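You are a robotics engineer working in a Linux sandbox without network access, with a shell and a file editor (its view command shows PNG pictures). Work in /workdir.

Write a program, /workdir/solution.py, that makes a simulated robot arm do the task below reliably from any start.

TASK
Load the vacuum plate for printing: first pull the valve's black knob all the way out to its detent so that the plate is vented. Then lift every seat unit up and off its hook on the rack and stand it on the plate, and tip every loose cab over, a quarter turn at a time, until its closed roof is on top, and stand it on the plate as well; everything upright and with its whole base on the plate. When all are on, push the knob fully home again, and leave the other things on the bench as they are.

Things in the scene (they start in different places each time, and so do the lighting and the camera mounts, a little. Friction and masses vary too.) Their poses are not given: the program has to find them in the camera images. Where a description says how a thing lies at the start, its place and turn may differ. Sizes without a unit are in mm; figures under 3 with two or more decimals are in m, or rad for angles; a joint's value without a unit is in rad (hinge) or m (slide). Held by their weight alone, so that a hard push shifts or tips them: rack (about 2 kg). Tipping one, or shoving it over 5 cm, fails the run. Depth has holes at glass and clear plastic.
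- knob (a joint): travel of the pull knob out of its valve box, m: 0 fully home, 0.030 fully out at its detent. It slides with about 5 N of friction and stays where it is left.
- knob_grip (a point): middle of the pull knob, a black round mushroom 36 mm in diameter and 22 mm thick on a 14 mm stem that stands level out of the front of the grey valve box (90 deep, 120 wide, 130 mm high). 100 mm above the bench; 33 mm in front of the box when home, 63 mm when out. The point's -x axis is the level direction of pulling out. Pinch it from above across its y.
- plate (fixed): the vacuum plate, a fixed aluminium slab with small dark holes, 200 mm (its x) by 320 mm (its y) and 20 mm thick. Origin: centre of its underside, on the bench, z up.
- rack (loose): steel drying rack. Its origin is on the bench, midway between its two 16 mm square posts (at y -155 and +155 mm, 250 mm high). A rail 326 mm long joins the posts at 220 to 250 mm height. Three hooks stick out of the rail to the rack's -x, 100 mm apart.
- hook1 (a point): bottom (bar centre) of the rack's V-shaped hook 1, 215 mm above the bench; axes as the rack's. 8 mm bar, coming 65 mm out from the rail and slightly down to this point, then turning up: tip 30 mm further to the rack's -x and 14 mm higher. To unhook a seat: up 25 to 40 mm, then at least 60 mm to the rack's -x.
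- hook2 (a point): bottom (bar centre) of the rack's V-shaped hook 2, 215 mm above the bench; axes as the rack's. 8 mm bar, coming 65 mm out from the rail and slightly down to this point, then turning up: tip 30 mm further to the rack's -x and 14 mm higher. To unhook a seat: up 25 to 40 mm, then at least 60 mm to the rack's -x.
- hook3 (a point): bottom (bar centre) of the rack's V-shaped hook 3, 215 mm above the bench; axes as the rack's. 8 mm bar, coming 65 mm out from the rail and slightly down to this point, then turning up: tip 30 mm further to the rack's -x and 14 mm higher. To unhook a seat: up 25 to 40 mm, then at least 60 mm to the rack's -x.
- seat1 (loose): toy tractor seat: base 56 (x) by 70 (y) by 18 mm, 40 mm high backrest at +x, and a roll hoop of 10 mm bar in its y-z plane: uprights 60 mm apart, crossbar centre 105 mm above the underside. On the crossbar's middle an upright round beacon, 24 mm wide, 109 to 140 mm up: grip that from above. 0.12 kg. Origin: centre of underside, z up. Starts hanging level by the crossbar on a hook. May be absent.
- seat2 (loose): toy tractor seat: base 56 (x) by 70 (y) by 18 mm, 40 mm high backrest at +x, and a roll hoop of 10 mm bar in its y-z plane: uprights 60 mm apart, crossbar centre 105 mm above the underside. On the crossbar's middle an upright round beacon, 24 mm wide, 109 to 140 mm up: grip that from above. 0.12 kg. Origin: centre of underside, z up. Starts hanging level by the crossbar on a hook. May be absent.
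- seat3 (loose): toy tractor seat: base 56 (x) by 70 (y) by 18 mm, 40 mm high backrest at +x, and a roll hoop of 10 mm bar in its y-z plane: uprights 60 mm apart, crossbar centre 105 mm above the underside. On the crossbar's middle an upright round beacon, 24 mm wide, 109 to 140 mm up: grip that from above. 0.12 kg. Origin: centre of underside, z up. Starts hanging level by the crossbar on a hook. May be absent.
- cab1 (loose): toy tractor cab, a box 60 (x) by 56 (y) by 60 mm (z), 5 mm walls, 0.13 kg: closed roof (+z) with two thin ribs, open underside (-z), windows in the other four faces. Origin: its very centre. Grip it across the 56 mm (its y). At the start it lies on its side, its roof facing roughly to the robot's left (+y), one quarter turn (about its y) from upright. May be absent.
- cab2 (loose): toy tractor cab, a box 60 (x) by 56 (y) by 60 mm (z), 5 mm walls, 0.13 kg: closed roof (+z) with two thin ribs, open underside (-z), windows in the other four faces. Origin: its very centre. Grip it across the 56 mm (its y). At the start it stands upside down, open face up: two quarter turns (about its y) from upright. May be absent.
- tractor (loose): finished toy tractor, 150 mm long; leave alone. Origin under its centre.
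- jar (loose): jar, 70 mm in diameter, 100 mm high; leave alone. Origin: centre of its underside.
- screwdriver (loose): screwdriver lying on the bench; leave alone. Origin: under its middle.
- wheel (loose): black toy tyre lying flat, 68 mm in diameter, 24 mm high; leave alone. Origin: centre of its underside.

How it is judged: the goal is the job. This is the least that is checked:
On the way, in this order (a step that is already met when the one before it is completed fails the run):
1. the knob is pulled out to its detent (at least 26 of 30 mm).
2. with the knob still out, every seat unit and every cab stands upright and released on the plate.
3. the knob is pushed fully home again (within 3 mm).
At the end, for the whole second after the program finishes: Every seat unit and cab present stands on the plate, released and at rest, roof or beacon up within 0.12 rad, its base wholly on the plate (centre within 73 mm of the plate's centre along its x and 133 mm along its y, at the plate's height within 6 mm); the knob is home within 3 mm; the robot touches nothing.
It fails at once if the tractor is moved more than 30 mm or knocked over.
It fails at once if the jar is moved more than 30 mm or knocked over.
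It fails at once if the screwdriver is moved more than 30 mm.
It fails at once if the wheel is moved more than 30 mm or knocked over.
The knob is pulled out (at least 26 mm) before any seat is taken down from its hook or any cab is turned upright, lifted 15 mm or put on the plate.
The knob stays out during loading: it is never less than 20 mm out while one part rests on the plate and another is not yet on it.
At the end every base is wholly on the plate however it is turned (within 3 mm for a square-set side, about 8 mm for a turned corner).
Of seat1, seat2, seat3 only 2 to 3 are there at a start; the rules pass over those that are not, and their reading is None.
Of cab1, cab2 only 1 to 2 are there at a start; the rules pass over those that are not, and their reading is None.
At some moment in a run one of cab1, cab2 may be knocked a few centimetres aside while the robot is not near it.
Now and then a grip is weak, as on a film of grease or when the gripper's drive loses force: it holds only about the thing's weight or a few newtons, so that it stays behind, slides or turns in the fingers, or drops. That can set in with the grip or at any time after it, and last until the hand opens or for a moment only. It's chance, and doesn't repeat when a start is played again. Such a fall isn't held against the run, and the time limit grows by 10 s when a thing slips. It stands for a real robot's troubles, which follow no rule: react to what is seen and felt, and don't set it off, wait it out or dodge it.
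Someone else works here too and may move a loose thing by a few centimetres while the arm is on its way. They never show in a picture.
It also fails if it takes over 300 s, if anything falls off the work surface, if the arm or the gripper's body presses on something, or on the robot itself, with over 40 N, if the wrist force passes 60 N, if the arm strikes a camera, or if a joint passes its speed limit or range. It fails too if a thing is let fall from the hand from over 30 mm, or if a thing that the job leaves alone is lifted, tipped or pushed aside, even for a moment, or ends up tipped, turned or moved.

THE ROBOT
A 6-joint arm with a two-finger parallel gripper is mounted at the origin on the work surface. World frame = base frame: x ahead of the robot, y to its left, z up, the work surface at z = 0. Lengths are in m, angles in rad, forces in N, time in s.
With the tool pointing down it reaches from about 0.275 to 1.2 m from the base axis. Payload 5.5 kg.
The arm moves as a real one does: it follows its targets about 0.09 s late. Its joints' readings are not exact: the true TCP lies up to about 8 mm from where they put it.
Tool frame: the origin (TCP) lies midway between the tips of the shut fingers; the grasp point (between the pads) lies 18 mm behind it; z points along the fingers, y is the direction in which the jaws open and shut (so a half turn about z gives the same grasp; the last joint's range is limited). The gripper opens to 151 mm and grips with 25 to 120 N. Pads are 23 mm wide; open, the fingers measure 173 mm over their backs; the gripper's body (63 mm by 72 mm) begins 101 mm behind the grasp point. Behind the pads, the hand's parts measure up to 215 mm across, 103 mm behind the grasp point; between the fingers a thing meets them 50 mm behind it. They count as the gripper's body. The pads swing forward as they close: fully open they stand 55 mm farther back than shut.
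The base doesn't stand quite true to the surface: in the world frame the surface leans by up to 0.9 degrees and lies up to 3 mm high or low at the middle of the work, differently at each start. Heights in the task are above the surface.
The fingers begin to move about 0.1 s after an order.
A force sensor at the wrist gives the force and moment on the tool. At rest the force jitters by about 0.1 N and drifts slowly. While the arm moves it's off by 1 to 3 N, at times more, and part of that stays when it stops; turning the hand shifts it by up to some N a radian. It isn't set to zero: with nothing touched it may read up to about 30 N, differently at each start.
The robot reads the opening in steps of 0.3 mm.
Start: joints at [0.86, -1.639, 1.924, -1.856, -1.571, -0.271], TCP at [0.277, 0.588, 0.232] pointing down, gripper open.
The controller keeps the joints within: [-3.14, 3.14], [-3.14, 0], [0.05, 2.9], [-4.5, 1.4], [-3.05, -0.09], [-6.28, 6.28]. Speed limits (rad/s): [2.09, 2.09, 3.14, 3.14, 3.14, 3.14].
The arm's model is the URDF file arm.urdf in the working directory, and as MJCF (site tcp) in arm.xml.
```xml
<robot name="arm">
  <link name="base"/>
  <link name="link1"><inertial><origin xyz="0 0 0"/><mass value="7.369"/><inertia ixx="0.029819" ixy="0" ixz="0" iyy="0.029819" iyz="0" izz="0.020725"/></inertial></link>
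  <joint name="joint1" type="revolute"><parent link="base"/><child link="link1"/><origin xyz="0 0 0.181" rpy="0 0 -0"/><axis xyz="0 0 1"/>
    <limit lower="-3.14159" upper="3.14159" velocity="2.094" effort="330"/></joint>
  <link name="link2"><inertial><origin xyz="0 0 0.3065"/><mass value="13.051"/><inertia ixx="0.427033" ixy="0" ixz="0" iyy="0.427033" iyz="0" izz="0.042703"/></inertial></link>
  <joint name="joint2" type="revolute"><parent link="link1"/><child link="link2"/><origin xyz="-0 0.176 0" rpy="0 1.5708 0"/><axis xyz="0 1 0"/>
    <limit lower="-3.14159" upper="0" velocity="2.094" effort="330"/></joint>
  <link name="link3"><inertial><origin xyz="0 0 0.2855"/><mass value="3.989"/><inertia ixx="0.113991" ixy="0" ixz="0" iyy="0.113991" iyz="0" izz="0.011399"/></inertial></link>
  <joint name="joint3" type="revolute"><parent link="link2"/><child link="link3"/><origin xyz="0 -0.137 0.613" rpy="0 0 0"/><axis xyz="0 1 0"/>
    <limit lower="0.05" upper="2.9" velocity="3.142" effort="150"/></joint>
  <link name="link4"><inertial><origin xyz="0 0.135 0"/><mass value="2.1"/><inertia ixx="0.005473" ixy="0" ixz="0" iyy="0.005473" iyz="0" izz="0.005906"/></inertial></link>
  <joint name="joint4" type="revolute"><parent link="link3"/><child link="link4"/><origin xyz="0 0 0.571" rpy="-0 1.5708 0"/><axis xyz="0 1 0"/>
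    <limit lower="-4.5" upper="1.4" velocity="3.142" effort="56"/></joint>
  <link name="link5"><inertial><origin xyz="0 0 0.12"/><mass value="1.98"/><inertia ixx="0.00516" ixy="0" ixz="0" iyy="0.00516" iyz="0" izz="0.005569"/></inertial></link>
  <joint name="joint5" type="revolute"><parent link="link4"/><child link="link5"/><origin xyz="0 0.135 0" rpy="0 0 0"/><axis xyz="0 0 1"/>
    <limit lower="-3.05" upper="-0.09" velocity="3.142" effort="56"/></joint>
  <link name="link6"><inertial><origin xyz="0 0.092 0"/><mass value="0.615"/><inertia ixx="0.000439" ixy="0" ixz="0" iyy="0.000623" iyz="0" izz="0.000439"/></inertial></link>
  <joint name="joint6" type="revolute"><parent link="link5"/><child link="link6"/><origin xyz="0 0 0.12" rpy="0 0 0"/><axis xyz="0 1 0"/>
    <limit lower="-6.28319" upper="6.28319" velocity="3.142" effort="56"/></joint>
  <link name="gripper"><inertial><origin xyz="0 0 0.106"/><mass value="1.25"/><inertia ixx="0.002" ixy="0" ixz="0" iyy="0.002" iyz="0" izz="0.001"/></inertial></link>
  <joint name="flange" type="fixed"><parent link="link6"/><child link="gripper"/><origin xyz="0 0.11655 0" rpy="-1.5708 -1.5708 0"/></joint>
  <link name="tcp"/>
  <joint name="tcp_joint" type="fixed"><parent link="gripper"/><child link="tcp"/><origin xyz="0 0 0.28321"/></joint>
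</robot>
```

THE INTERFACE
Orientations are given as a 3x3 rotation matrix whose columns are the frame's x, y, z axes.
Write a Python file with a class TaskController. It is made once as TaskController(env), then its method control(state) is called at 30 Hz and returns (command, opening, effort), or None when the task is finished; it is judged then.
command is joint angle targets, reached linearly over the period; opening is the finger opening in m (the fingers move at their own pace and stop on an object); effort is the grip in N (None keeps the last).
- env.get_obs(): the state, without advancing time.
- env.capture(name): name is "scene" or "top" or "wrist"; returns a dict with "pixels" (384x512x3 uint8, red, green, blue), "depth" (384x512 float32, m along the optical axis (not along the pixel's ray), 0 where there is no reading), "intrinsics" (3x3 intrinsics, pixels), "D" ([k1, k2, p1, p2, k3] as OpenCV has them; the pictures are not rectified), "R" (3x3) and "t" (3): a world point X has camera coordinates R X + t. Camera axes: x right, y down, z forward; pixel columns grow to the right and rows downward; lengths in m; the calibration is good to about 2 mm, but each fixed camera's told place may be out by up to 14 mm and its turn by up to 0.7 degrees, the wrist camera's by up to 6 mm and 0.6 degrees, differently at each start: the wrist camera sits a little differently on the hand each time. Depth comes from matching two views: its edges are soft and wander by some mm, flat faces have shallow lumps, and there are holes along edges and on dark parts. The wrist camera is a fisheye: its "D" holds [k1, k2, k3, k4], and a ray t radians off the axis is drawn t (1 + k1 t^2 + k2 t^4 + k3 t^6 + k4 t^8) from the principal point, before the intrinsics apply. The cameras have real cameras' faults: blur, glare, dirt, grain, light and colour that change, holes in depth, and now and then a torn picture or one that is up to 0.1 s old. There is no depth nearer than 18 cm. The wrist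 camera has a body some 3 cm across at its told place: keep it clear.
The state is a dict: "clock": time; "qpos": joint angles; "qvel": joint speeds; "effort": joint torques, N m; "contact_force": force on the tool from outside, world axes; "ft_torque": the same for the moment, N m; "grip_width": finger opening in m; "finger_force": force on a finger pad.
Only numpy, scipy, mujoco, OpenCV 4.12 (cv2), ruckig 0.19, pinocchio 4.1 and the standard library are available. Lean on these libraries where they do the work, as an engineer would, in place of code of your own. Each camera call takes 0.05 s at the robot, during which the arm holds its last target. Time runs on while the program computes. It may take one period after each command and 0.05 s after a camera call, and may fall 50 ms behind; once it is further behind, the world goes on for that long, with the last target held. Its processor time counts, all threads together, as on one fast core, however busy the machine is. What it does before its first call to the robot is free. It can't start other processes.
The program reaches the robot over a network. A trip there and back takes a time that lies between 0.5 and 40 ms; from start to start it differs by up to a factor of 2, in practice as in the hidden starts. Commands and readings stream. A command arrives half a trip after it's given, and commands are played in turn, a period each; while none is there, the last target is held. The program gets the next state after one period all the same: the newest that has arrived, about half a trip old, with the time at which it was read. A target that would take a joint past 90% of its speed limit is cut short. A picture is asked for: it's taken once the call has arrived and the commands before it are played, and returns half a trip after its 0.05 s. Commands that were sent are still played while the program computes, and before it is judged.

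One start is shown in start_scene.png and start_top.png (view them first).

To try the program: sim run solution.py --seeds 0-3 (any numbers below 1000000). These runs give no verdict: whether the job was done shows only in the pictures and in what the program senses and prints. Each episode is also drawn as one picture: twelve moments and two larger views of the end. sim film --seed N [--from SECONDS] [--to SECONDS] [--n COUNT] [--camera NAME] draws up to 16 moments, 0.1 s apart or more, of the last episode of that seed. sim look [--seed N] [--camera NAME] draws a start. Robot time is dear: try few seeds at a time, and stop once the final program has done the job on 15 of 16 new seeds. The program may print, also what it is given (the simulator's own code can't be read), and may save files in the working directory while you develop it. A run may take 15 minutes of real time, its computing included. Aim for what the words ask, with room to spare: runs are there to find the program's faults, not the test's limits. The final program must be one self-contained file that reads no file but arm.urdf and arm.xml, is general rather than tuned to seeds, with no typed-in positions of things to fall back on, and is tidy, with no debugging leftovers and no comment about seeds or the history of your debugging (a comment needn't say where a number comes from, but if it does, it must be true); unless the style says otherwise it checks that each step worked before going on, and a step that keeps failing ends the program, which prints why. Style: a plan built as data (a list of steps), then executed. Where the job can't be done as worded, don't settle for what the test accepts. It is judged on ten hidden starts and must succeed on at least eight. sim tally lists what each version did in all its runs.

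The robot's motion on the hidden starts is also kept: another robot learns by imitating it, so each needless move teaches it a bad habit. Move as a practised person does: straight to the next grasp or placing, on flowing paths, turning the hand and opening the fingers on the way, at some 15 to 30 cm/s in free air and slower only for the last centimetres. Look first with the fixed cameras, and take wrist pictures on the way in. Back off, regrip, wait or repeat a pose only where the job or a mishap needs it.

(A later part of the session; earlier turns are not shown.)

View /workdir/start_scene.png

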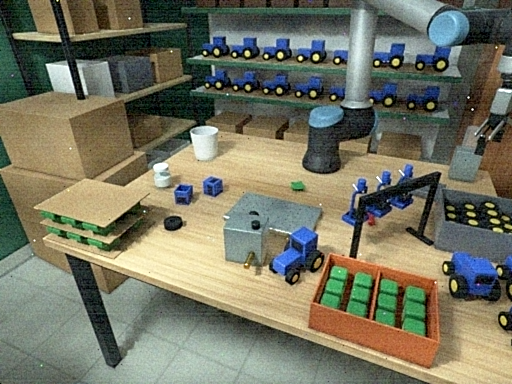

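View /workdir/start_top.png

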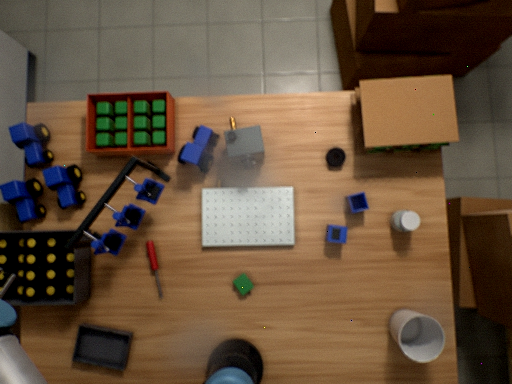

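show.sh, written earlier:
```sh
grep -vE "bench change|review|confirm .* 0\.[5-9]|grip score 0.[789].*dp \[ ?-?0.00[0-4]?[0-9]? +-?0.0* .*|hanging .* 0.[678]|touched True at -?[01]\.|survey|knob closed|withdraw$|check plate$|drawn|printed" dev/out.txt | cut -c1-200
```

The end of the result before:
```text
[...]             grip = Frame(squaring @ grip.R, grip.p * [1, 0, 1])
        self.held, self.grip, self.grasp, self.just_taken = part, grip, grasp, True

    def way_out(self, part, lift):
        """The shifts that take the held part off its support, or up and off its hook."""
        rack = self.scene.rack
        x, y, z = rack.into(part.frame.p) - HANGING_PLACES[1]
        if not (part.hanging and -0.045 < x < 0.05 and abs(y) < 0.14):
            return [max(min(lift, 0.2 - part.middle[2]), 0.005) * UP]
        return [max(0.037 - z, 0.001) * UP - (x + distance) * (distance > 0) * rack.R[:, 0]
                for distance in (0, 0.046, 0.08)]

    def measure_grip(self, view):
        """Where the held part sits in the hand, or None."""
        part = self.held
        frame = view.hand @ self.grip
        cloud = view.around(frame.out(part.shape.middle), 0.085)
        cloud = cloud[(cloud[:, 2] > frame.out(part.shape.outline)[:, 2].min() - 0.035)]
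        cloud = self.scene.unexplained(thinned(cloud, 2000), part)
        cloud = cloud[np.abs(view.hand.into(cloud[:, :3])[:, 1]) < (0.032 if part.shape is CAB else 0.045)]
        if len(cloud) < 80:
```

```bash
cd /workdir; sed -n 1101,1270p dev/b_act.py; cat dev/drop.py dev/rp.py dev/rec.py dev/hook.py dev/show.sh; sim tally
```

```bash
cd /workdir; sh dev/show.sh | cut -c1-170 | head -330
```

```text
            return None
        x, y, z = view.hand.R.T
        freedoms = np.array([[*x, 0, 0, 0], [*z, 0, 0, 0], [0, 0, 0, *y]])
        if part.shape is SEAT:
            freedoms = np.vstack([freedoms, [0, 0, 0, *frame.R[:, 2]], [*y, 0, 0, 0]])
        score, found = best_fit(view, cloud, part.shape, [frame], freedoms)
        if score < 0.7:
            other = best_fit(view, cloud, part.shape, list(slipped_frames(part.shape, frame, view.hand, cloud)), freedoms, 3)
            if other[0] > score + 0.1:
                score, found = other
        DBG(f"grip score {score:.2f} n {len(cloud)} dp {np.round((view.hand.inverse() @ found).p - self.grip.p, 4)} ang {np.degrees(Rotation.from_matrix(found.R @ frame.R.T).as_rotvec()).round(1)}")
        unmoved = length(found.p - frame.p) < 0.006 and np.trace(found.R @ frame.R.T) > 2.99
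        return view.hand.inverse() @ found if score > (0.5 if unmoved else 0.7) else None

    def place_for(self, part, present):
        part.frame = hand_frame(present) @ self.grip
        place = choose_place(self.scene, part, self.grip, self.grasp, present)
        if place is None:
            raise Mishap("there is no room to set it down")
        return place

    def put_down(self, part):
        """Carry the held part, turning it towards upright, and lower it until it is felt to rest."""
        robot, scene = self.robot, self.scene
        resumed, self.just_taken = not self.just_taken, False
        if resumed:
            self.grip = self.measure_grip(robot.look("wrist")) or self.grip
        point, goal = self.place_for(part, robot.pose)
        enter = (0.08 if point[2] or resumed else 0.028) * UP
        try:
            self.leave = self.way_out(part, 0.07 if resumed else 0.04)
            self.head_for(goal, enter, self.grasp.width)
            if not resumed:
                yield from self.lift_off(part)
            yield from robot.run(until=length(enter))
            view, grip, speed = yield from self.sight(self.measure_grip, point)
            self.grip = grip or self.grip
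            if grip and point[2] and self.place_is_taken(view, part, goal):
                robot.track = None
                raise Mishap("something has come into its place")
            part.frame = hand_frame(goal) @ self.grip
            pitch, upright = setting_pitch(part, goal)
            if abs(pitch - goal[4]) > 0.3:
                raise Mishap("it has turned in the fingers")
            robot.register(view, point)
            goal = setting_pose(part, self.grip, point, goal[3], pitch)
            self.come_in(shifted(goal, -0.006 * UP), enter, speed, creep=0.009 if grip else 0.06)
            yield from robot.run(until=0.035 if grip else 0.06)
            touched = yield from robot.run(stop=lambda: robot.supported)
        finally:
            part.frame = hand_frame(robot.pose) @ self.grip
        DBG(f"place {scene.plate.into(point).round(3)} {np.degrees(goal[3:]).round()}")
        DBG(f"touched {touched} at {(robot.pose[2] - goal[2]) * 1000:.1f} F {robot.force.round(1)}")
        if touched:
            robot.yield_to_contact(0.0001)
        yield from self.let_go(release_opening(self.grasp, upright and point[2] > 0))
        part.frame = rested(part.shape, part.frame, point[2])
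        view = robot.look("wrist")
        frame = scene.confirm(view, part) or scene.locate(view, part, 0.1)
        if frame is None:
            part.lost = True
            raise Mishap("it is not where it was set down")
        part.frame, part.doubtful = frame, False
        if upright and not scene.loaded(part):
            raise Mishap("it does not stand on the plate")

    def place_is_taken(self, view, part, goal):
        """Whether the view shows something new where the held part is about to come down."""
        part.frame = view.hand @ self.grip
        self.scene.note_strangers(view, goal[:3])
        strangers = self.scene.strangers[self.scene.strangers[:, 2] < 0.09]
        outline = (hand_frame(goal) @ self.grip).out(part.shape.outline)
        return np.sum(cKDTree(outline[:, :2]).query(strangers[:, :2])[0] < 0.008) > 20

    def lift_off(self, part):
        """Start to carry the part; if the grip is felt to fail meanwhile, lower it again and let go."""
        robot = self.robot
        origin = robot.pose
        weak = yield from robot.run(until=robot.track.distance_left - 0.03, stop=lambda: robot.grip_is_weak)
        if weak:
            robot.faltered = True
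            yield from robot.halt()
            robot.follow(lay_path(robot.pose, origin, [np.append(origin[:2], robot.pose[2])]), speed=0.03)
            if (yield from robot.run(stop=lambda: robot.supported)):
                robot.yield_to_contact(0.0001)
            yield from self.let_go(self.grasp.opening)
            part.lost = True
            raise Mishap("the grip went weak")

    def let_go(self, opening):
        part, self.held = self.held, None
        self.leave = [(0.07 if part.shape is CAB else 0.05) * UP]
        yield from self.robot.release(opening)

    def review_plate(self, cameras):
        """Look again at the cabs and at the plate; return the parts that were in order and are not now."""
        scene, robot = self.scene, self.robot
        placed = [part for part in scene.parts if part is not self.held and scene.loaded(part)]
        unseen = [part for part in scene.parts if (part in placed or part.shape is CAB and not part.lost)
                  and length(part.middle[:2] - robot.pose[:2]) > 0.05]
        for camera in cameras:
            if not unseen:
                break
            view = robot.look(camera)
            for part in list(unseen):
                unhidden, seen_through = view.sees(part.frame.out(CORES[part.shape]))
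                DBG(f"review {camera} {part.name} {unhidden:.2f} {seen_through:.2f}")
                if unhidden > 0.85 or seen_through > 0.3:
                    unseen.remove(part)
                    if seen_through > 0.3 or scene.confirm(view, part) is None:
                        frame = scene.locate(view, part, 0.14, trust=0.07 if camera == "top" else 0.3)
                        part.frame = frame or part.frame
                        part.lost = frame is None and seen_through > 0.3 and part in placed
        return [part for part in placed if not scene.loaded(part)]

    def inspect_plate(self):
        disturbed = self.review_plate(["top", "scene"])
        if disturbed:
            raise Mishap(f"{disturbed[0].name} is no longer in its place on the plate")

    def check_plate(self):
        self.inspect_plate()
        yield from ()

    def find(self, part):
        """Look for a part that has fallen or gone; if it is hidden, move the arm out of the way."""
        robot, scene = self.robot, self.scene
        robot.opening = max(robot.opening, 0.07)
        scene.strangers = np.empty((0, 3))
        yield from robot.wait(0.4)
        for attempt in range(2):
            for camera in ("wrist", "top", "scene"):
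                view = robot.look(camera)
                frame = self.find_on_hook(view, part) or scene.locate(view, part, 0.4)
                if frame is not None:
                    part.frame, part.lost, part.doubtful = frame, False, part.shape is CAB
                    self.say(f"{part.name} is at {np.round(frame.p, 3)}, {part.turns} turns from upright")
                    return
                yield from robot.tick()
            if attempt == 0:
                bearing = heading(part.middle) + 0.5 * np.sign(heading(scene.plate.p) - heading(part.middle))
                aside = np.append(rot_z(bearing) @ [0.45, 0, 0.3], [robot.pose[3], 0.0])
                self.head_for(aside, 0.005 * UP, robot.opening)
                yield from robot.run()
        raise Mishap("no camera shows it")

    def find_on_hook(self, view, part):
        if part.shape is not SEAT:
            return None
        scene = self.scene
        taken = [seat.frame.p for seat in scene.parts if seat.hanging and not seat.lost]
        for beacon in find_beacons(view.around(scene.rack.p, 0.2)):
            if all(length(beacon[:2] - place[:2]) > 0.05 for place in taken):
                score, frame = recognise_hanging(view, beacon, heading(scene.rack.R[:, 0]))
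                if score > 0.5:
                    return frame
        return None

    def withdraw(self):
        robot = self.robot
        robot.follow(lay_path(robot.pose, shifted(robot.pose, 0.09 * UP)), slow_start=0.02)
        yield from robot.run()
        self.inspect_plate()


# ---- development fault injector: opens the fingers briefly during a carry
_Rec=TaskController
class TaskController(_Rec):
    def __init__(s,env):
        super().__init__(env);s.t0=None;s.done=set();s.until=0;s.rng=None
    def control(s,st):
        if s.rng is None: s.rng=np.random.default_rng(int(abs(st['contact_force'][0])*1e6)+SALT)
        r=super().control(st)
        if r is None: return r
        h=s.held
        if h is None: s.t0=None
        elif h.name in VICTIMS and h.name not in s.done:
            if s.t0 is None: s.t0=st['clock']+s.rng.uniform(*WHEN)
            if st['clock']>s.t0:
                s.done.add(h.name);s.until=st['clock']+.25;s.w=s.robot.held_width+.012;print('DROP',h.name,round(st['clock'],1),s.robot.pose.round(3))
        if st['clock']<s.until: return r[0],s.w,r[2]
        return r
from rec import *
from sol import *
import sol
class Env:
    def __init__(s,shots): s.q=[x[2] for x in shots]
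    def capture(s,n): return s.q.pop(0)
def start(tag):
    r=rec(tag);e=Env(r['shots']);c=TaskController(e);c.say=lambda t:None;c.robot.start(r['log'][0][0]);list(c.survey());c.r=r;return c
def at(c,t,cam='wrist'):
    r=c.r;n,t,shot,st=min((x for x in r['shots'] if x[0]==cam),key=lambda x:abs(x[1]-t))
    sn=[s for s in r['snaps'] if s[0]<t-.2][-1];now=min(r['snaps'],key=lambda s:abs(s[0]-t))
    c.robot.shift=now[3];c.robot.bench=now[4].copy();c.robot.pad_offsets=list(now[5]);c.robot.state=st;c.robot.env.q=[shot];c.scene.rack=Frame(*now[2])
    for p,(nm,f,l) in zip(c.scene.parts,now[1]): p.frame=Frame(*f);p.lost=l
    c.robot.pose=c.robot.measured_pose()
    return c.robot.look(cam)
from lib import pickle,np,cv2,fk,cloud,cm
import sys
def rec(tag): return pickle.load(open(f'/workdir/data/r_{tag}.pkl','rb'))
def sheet(r,t0,t1,cam='wrist',out='dev/m.png',n=4,crop=(90,270,140,400)):
    ims=[]
    for name,t,c,st in r['shots']:
        if name==cam and t0<=t<=t1:
            a=c['pixels'][...,::-1];b=cm(cloud(c)[...,2],-.01,.2,c['depth']>0)
            im=np.vstack([cv2.resize(x[crop[0]:crop[1],crop[2]:crop[3]],None,fx=1.8,fy=1.8) for x in(a,b)]);cv2.putText(im,'%.1f'%t,(5,20),0,.7,(0,0,255),2);ims.append(im)
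    while len(ims)%n: ims.append(ims[0]*0)
    cv2.imwrite(out,np.vstack([np.hstack(ims[k:k+n]) for k in range(0,len(ims),n)]))
def trace(r,t0,t1,step=1):
    for st,pose,op,cpu,f,q in r['log'][::step]:
        if t0<=st['clock']<=t1:
            p,R=fk(st['qpos']);print('%.2f'%st['clock'],'cmd',(pose[:3]*1e3).round(1),np.degrees(pose[3:]).round(0),'meas',((p-.018*R[:,2])*1e3).round(1),'F',f.round(1),'w %.1f ff %.1f cpu %.0f'%(st['grip_width']*1e3,st['finger_force'],cpu*1e3))
def plot(r,out='dev/m2.png'):
    L=r['log'];t=np.array([l[0]['clock'] for l in L]);P=np.array([fk(l[0]['qpos'])[0] for l in L]);v=np.r_[0,np.linalg.norm(np.diff(P,axis=0),axis=1)/np.maximum(np.diff(t),1e-3)]
    W=1900;im=np.full((900,W,3),255,np.uint8);X=(t/t[-1]*(W-10)).astype(int)
    rows=[('speed 0-.4',v,0,.4),('z 0-.4',P[:,2],0,.4),('F 0-30',np.array([np.linalg.norm(l[4]) for l in L]),0,30),('w',np.array([l[0]['grip_width'] for l in L]),0,.1),('ff',np.array([l[0]['finger_force'] for l in L]),0,50),('qvel',np.array([np.abs(l[0]['qvel']).max() for l in L]),0,3)]
    for k,(n,y,lo,hi) in enumerate(rows):
        Y=(150*(k+1)-5-np.clip((y-lo)/(hi-lo),0,1)*140).astype(int);cv2.polylines(im,[np.c_[X,Y]],False,(160,0,0));cv2.putText(im,n,(5,150*k+15),0,.5,0);cv2.line(im,(0,150*k-5),(W,150*k-5),(200,)*3)
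    for s in range(0,int(t[-1]),5): cv2.putText(im,str(s),(int(s/t[-1]*(W-10)),895),0,.5,(0,0,255))
    cv2.imwrite(out,im)


# ---- development recorder
import pickle as _pk, os as _os, time as _time, traceback as _tb
_Base=TaskController
class _Env:
    def __init__(s,env,rec): s.env=env;s.rec=rec
    def capture(s,n):
        c=s.env.capture(n)
        if len(s.rec)<70 and (n!='scene' or len(s.rec)<6): s.rec.append((n,s.ctl.robot.state['clock'],c,dict(s.ctl.robot.state)))
        return c
    def get_obs(s): return s.env.get_obs()
class TaskController(_Base):
    def __init__(s,env):
        s.shots=[];s.log=[];s.txt=[];s.snaps=[];e=_Env(env,s.shots);e.ctl=s;super().__init__(e)
    def say(s,t):
        s.txt.append((s.robot.state['clock'],t));super().say(t)
    def control(s,st):
        t0=_time.process_time();n=len(s.shots)
        try: r=super().control(st)
        except Exception: print(_tb.format_exc());r=None
        sc=s.scene
        s.log.append((dict(st),s.robot.pose.copy(),s.robot.opening,_time.process_time()-t0,s.robot.force.copy(),None if r is None else r[0]))
        if len(s.shots)>n and sc is not None:
            s.snaps.append((st['clock'],[(p.name,tuple(p.frame),p.lost) for p in sc.parts],tuple(sc.rack),s.robot.shift.copy(),s.robot.bench.copy(),list(s.robot.pad_offsets)))
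        if r is None:
            ff=[(l[0]['clock'],l[0]['finger_force']) for l,m in zip(s.log[3:],s.log) if l[2]==0 and m[2]==0 and m[0]['finger_force']>15 and l[0]['finger_force']<12]
            print('WEAK',[round(t,1) for t,f in ff][::3],'maxcpu',sorted([(round(l[3]*1e3),round(l[0]['clock'],1)) for l in s.log])[-4:])
            tag='%08x'%(int(abs(s.log[0][0]['contact_force'][0])*1e7)%2**32)
            _pk.dump(dict(shots=s.shots,log=s.log,txt=s.txt,snaps=s.snaps),open(f'/workdir/data/r_{tag}.pkl','wb'));print('REC',tag,np.round(np.median(s.robot.pad_offsets,axis=0),4) if s.robot.pad_offsets else None,len(s.robot.pad_offsets))
        return r
grep -vE "bench change|bears 0.[5-9]|place \[|grip score 0.8.*dp \[ ?-?0.00[0-2]|knob error|review|confirm .* 0\.[5-9]|grip score 0.[789].*dp \[ ?-?0.00[0-4]?[0-9]? +-?0.0* .*|hanging .* 0.[678]|touched True at -?[01]\.|survey|knob closed|withdraw$|check plate$|drawn|printed" dev/out.txt | cut -c1-200
version 1, dev/grab.py: 16 runs, on seeds 0-15; peak wrist force 0 N, highest fall 0 mm, largest shift of a thing to be left alone 0 mm
version 2, dev/fly.py: 1 runs, on seeds 2; peak wrist force 2 N, highest fall 0 mm, largest shift of a thing to be left alone 0 mm
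version 3, dev/probe.py: 4 runs, on seeds 2-5; peak wrist force 52 N, highest fall 0 mm, largest shift of a thing to be left alone 0 mm
version 4, dev/try.py: 1 runs, on seeds 2; peak wrist force 26 N, highest fall 0 mm, largest shift of a thing to be left alone 0 mm
version 5, dev/try.py: 4 runs, on seeds 3-6; peak wrist force 22 N, highest fall 0 mm, largest shift of a thing to be left alone 0 mm
version 6, dev/try.py: 4 runs, on seeds 6-9; peak wrist force 20 N, highest fall 0 mm, largest shift of a thing to be left alone 0 mm
version 7, dev/try_drop.py: 4 runs, on seeds 10-13; peak wrist force 62 N, highest fall 88 mm, largest shift of a thing to be left alone 0 mm
version 8, dev/try_drop.py: 4 runs, on seeds 10-13; peak wrist force 34 N, highest fall 94 mm, largest shift of a thing to be left alone 0 mm
version 9, dev/try_drop.py: 4 runs, on seeds 14-17; peak wrist force 22 N, highest fall 111 mm, largest shift of a thing to be left alone 47 mm
The program as it stands hasn't run.
```

```text
seed 14: ran (38.61 s, 0.75 s of it while the program computed)
  peaks (forces smoothed over 0.04 s; joint_speed as a share of its limit): {'wrist_N': 20.01, 'joint_speed': 0.56}; upsets: ['cab2 knocked at 23.0 s']
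       0.0 s  found cab 1 (2 turns), seat 1 (0 turns), seat 2 (0 turns)
       0.0 s  pull knob
       6.8 s  knob moved 29.4 mm, end stop felt, seen 29.2 mm out
       6.8 s  pick: cab 1
              . locate cab 1 0.53 n 1465 d [-0.003  0.007  0.   ] up [ 0.  0. -1.]
      10.0 s  put down: cab 1
    DROP cab 1 11.8 [ 0.577 -0.308  0.05  -0.087  0.785]
      12.0 s  put down: cab 1: the grip faltered
      12.3 s  put down: cab 1
              . grip score 0.82 n 1326 dp [ 0.0062  0.     -0.0036] ang [ 0.   0.5 -0. ]
              . bears 0.46 0.01
      14.7 s  put down: cab 1: it now needs 1 more quarter turns, not 0
      14.7 s  pick: cab 1
      16.7 s  put down: cab 1
              . bears 0.49 0.00
      20.2 s  pick: seat 1
              . locate cab 1 0.57 n 386 d [ 0.015 -0.048  0.   ] up [ 0. -0.  1.]
      24.0 s  put down: seat 1
      26.8 s  pick: seat 2
      29.8 s  put down: seat 2
    DROP seat 2 30.9 [0.485 0.208 0.317 1.3   0.   ]
      31.1 s  put down: seat 2: the grip faltered
      31.4 s  find: seat 2
              . locate seat 2 0.76 n 1081 d [ 0.036  0.048 -0.157] up [ 0.5  0.9 -0.1]
      31.8 s  seat 2 is at [0.524 0.226 0.03 ], 1 turns from upright
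      31.8 s  pick: seat 2
      36.5 s  put down: seat 2
      36.5 s  put down: seat 2: there is no clear way for the hand
      36.5 s  put down: seat 2
      36.5 s  put down: seat 2: there is no clear way for the hand
      36.5 s  put down: seat 2
      36.5 s  put down: seat 2: there is no clear way for the hand
      36.5 s  put down: seat 2
      36.5 s  put down: seat 2: there is no clear way for the hand
      36.5 s  put down: seat 2
      36.5 s  put down: seat 2: there is no clear way for the hand
      36.5 s  giving up: 'put down: seat 2' has failed 6 times, last because there is no clear way for the hand
    WEAK [12.0, 31.1] maxcpu [(261, 29.8), (285, 31.8), (820, 0.0), (1921, 36.5)]
    REC 01fe1d58 [-0.0027  0.0017  0.0004] 8
seed 15: ran (71.58 s, 0.54 s of it while the program computed)
  peaks (forces smoothed over 0.04 s; joint_speed as a share of its limit): {'wrist_N': 21.91, 'joint_speed': 0.69}; upsets: ['cab1 knocked at 34.5 s']
       0.0 s  found cab 1 (1 turns), seat 1 (0 turns), seat 2 (0 turns), seat 3 (0 turns)
       0.0 s  pull knob
       7.5 s  knob moved 28.5 mm, end stop felt, seen 28.1 mm out
       7.5 s  pick: cab 1
              . locate cab 1 0.87 n 1777 d [0.003 0.002 0.   ] up [0.3 1.  0. ]
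      13.2 s  put down: cab 1
    DROP cab 1 14.1 [ 0.363 -0.268  0.097 -1.782 -0.353]
      14.2 s  put down: cab 1: the grip faltered
      14.6 s  find: cab 1
              . locate cab 1 0.80 n 1290 d [ 0.011  0.048 -0.064] up [ 0.   0.4 -0.9]
      15.0 s  cab 1 is at [ 0.379 -0.207  0.04 ], 2 turns from upright
      15.0 s  pick: cab 1
              . locate cab 1 0.28 n 1785 d [-0.001  0.002  0.01 ] up [ 0.  0. -1.]
              . locate cab 1 0.60 n 2194 d [-0.003 -0.002  0.001] up [-0.   0.5 -0.9]
      21.2 s  pick: cab 1: the fingers shut to 77 mm, not 56 mm
      21.2 s  find: cab 1
              . locate cab 1 0.87 n 2946 d [ 0.002 -0.    -0.002] up [ 0.   0.4 -0.9]
      21.6 s  cab 1 is at [ 0.378 -0.209  0.04 ], 2 turns from upright
      21.6 s  pick: cab 1
              . locate cab 1 0.83 n 1696 d [ 0.01  -0.005 -0.   ] up [-0.   0.4 -0.9]
      25.8 s  put down: cab 1
      28.2 s  pick: cab 1
      30.1 s  put down: cab 1
              . grip score 0.89 n 1998 dp [-0.      0.      0.0023] ang [ 1.6 -0.1 -0. ]
      33.2 s  pick: seat 1
              . locate cab 1 0.56 n 366 d [-0.075 -0.018  0.   ] up [-0. -0.  1.]
              . bears 0.47 0.26
      36.9 s  pick: seat 1: cab 1 is no longer in its place on the plate
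      36.9 s  put down: seat 1
      39.7 s  pick: cab 1
              . locate cab 1 0.86 n 1532 d [0.002 0.005 0.   ] up [0. 0. 1.]
      44.1 s  put down: cab 1
      46.4 s  pick: seat 2
      50.4 s  put down: seat 2
    DROP seat 2 51.0 [0.43  0.224 0.287 1.204 0.   ]
      51.1 s  put down: seat 2: the grip faltered
      51.5 s  find: seat 2
              . locate seat 2 0.73 n 540 d [ 0.017 -0.003 -0.154] up [-0.  0.  1.]
              . bears 0.42 0.07
      51.9 s  seat 2 is at [0.434 0.199 0.   ], 0 turns from upright
      51.9 s  pick: seat 2
              . bears 0.46 0.11
              . bears 0.49 0.29
      54.4 s  put down: seat 2
              . bears 0.41 0.06
      57.3 s  pick: seat 3
              . bears 0.41 0.30
      60.9 s  put down: seat 3
              . bears 0.42 0.24
              . bears 0.48 0.14
              . bears 0.32 0.08
      63.9 s  push knob
              . bears 0.47 0.15
              . bears 0.32 0.12
      69.1 s  knob moved 30.3 mm, end stop felt, seen 0.1 mm out
              . bears 0.46 0.21
              . bears 0.31 0.08
      70.0 s  done
    WEAK [14.2, 51.1] maxcpu [(262, 51.9), (314, 63.9), (537, 21.6), (836, 0.0)]
    REC 00a7d519 [-0.0004 -0.0051 -0.002 ] 13
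seed 16: ran (22.23 s, 0.05 s of it while the program computed)
  peaks (forces smoothed over 0.04 s; joint_speed as a share of its limit): {'wrist_N': 21.87, 'joint_speed': 0.64}; upsets: ['cab1 was moved 20 mm at 5.6 s']
       0.0 s  found cab 1 (1 turns), seat 1 (0 turns), seat 2 (0 turns)
       0.0 s  pull knob
       7.5 s  knob moved 28.8 mm, end stop felt, seen 28.7 mm out
       7.5 s  pick: cab 1
              . locate cab 1 0.80 n 1703 d [0.016 0.002 0.   ] up [0.3 0.9 0. ]
      11.0 s  put down: cab 1
    DROP cab 1 12.8 [ 0.441 -0.254  0.159 -0.815  0.121]
      12.9 s  put down: cab 1: the grip faltered
      13.3 s  find: cab 1
              . locate cab 1 0.70 n 1236 d [ 0.03  -0.021 -0.131] up [0. 0. 1.]
              . bears 0.41 0.07
      13.7 s  cab 1 is at [ 0.478 -0.259  0.03 ], 0 turns from upright
      13.7 s  pick: cab 1
              . locate cab 1 0.78 n 1266 d [-0.     0.001  0.   ] up [0. 0. 1.]
              . bears 0.42 0.12
      17.9 s  put down: cab 1
      18.6 s  put down: cab 1: the hand met something
      18.6 s  put down: cab 1
      19.2 s  put down: cab 1: the hand met something
      19.2 s  put down: cab 1
      19.8 s  put down: cab 1: the hand met something
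      19.8 s  put down: cab 1
      20.4 s  put down: cab 1: the hand met something
      20.4 s  put down: cab 1
      20.9 s  put down: cab 1: the hand met something
      20.9 s  giving up: 'put down: cab 1' has failed 6 times, last because the hand met something
    WEAK [12.9] maxcpu [(142, 13.7), (145, 19.2), (149, 20.4), (1334, 0.0)]
    REC 01cb0dd0 [-0.0039 -0.0001 -0.0029] 5
seed 17: ran (31.17 s, 0.34 s of it while the program computed)
  peaks (forces smoothed over 0.04 s; joint_speed as a share of its limit): {'wrist_N': 19.22, 'joint_speed': 0.65}
       0.0 s  found cab 1 (1 turns), cab 2 (2 turns), seat 1 (0 turns), seat 2 (0 turns)
       0.0 s  pull knob
       6.9 s  knob moved 28.9 mm, end stop felt, seen 28.4 mm out
       6.9 s  pick: cab 2
              . locate cab 2 0.78 n 1529 d [0.    0.005 0.   ] up [ 0.  0. -1.]
      10.3 s  put down: cab 2
      12.9 s  put down: cab 2: the grip went weak
      12.9 s  find: cab 2
              . locate cab 2 0.84 n 2392 d [ 0. -0. -0.] up [ 0.  0. -1.]
              . bears 0.41 0.02
      13.3 s  cab 2 is at [ 0.568 -0.27   0.03 ], 2 turns from upright
      13.3 s  pick: cab 2
      13.9 s  put down: cab 2
              . grip score 0.59 n 1995 dp [0.0003 0.     0.0005] ang [ 0.9 -0.1 -0. ]
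              . bears 0.45 0.01
      16.6 s  pick: cab 2
      18.6 s  put down: cab 2
              . bears 0.45 0.01
      22.5 s  pick: cab 1
              . locate cab 1 0.85 n 1716 d [-0.002  0.001  0.   ] up [0.7 0.8 0. ]
      26.9 s  put down: cab 1
    DROP cab 1 28.6 [ 0.405 -0.116  0.128 -1.733  0.428]
      28.8 s  put down: cab 1: the grip faltered
      29.1 s  find: cab 1
              . locate cab 1 0.81 n 1756 d [ 0.009 -0.059 -0.104] up [-0.9 -0.4  0. ]
              . bears 0.30 0.05
      29.5 s  cab 1 is at [ 0.423 -0.159  0.03 ], 1 turns from upright
      29.5 s  pick: cab 1
      29.5 s  pick: cab 1: there is no clear way for the hand
      29.5 s  pick: cab 1
      29.5 s  pick: cab 1: there is no clear way for the hand
      29.5 s  pick: cab 1
      29.5 s  pick: cab 1: there is no clear way for the hand
      29.5 s  pick: cab 1
      29.5 s  pick: cab 1: there is no clear way for the hand
      29.5 s  pick: cab 1
      29.5 s  pick: cab 1: there is no clear way for the hand
      29.5 s  pick: cab 1
      29.5 s  pick: cab 1: there is no clear way for the hand
      29.5 s  giving up: 'pick: cab 1' has failed 6 times, last because there is no clear way for the hand
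    WEAK [10.5, 28.8] maxcpu [(100, 15.8), (131, 13.3), (498, 29.5), (778, 0.0)]
    REC 03fddaed [ 0.0034 -0.0001 -0.0024] 6
4 run
```

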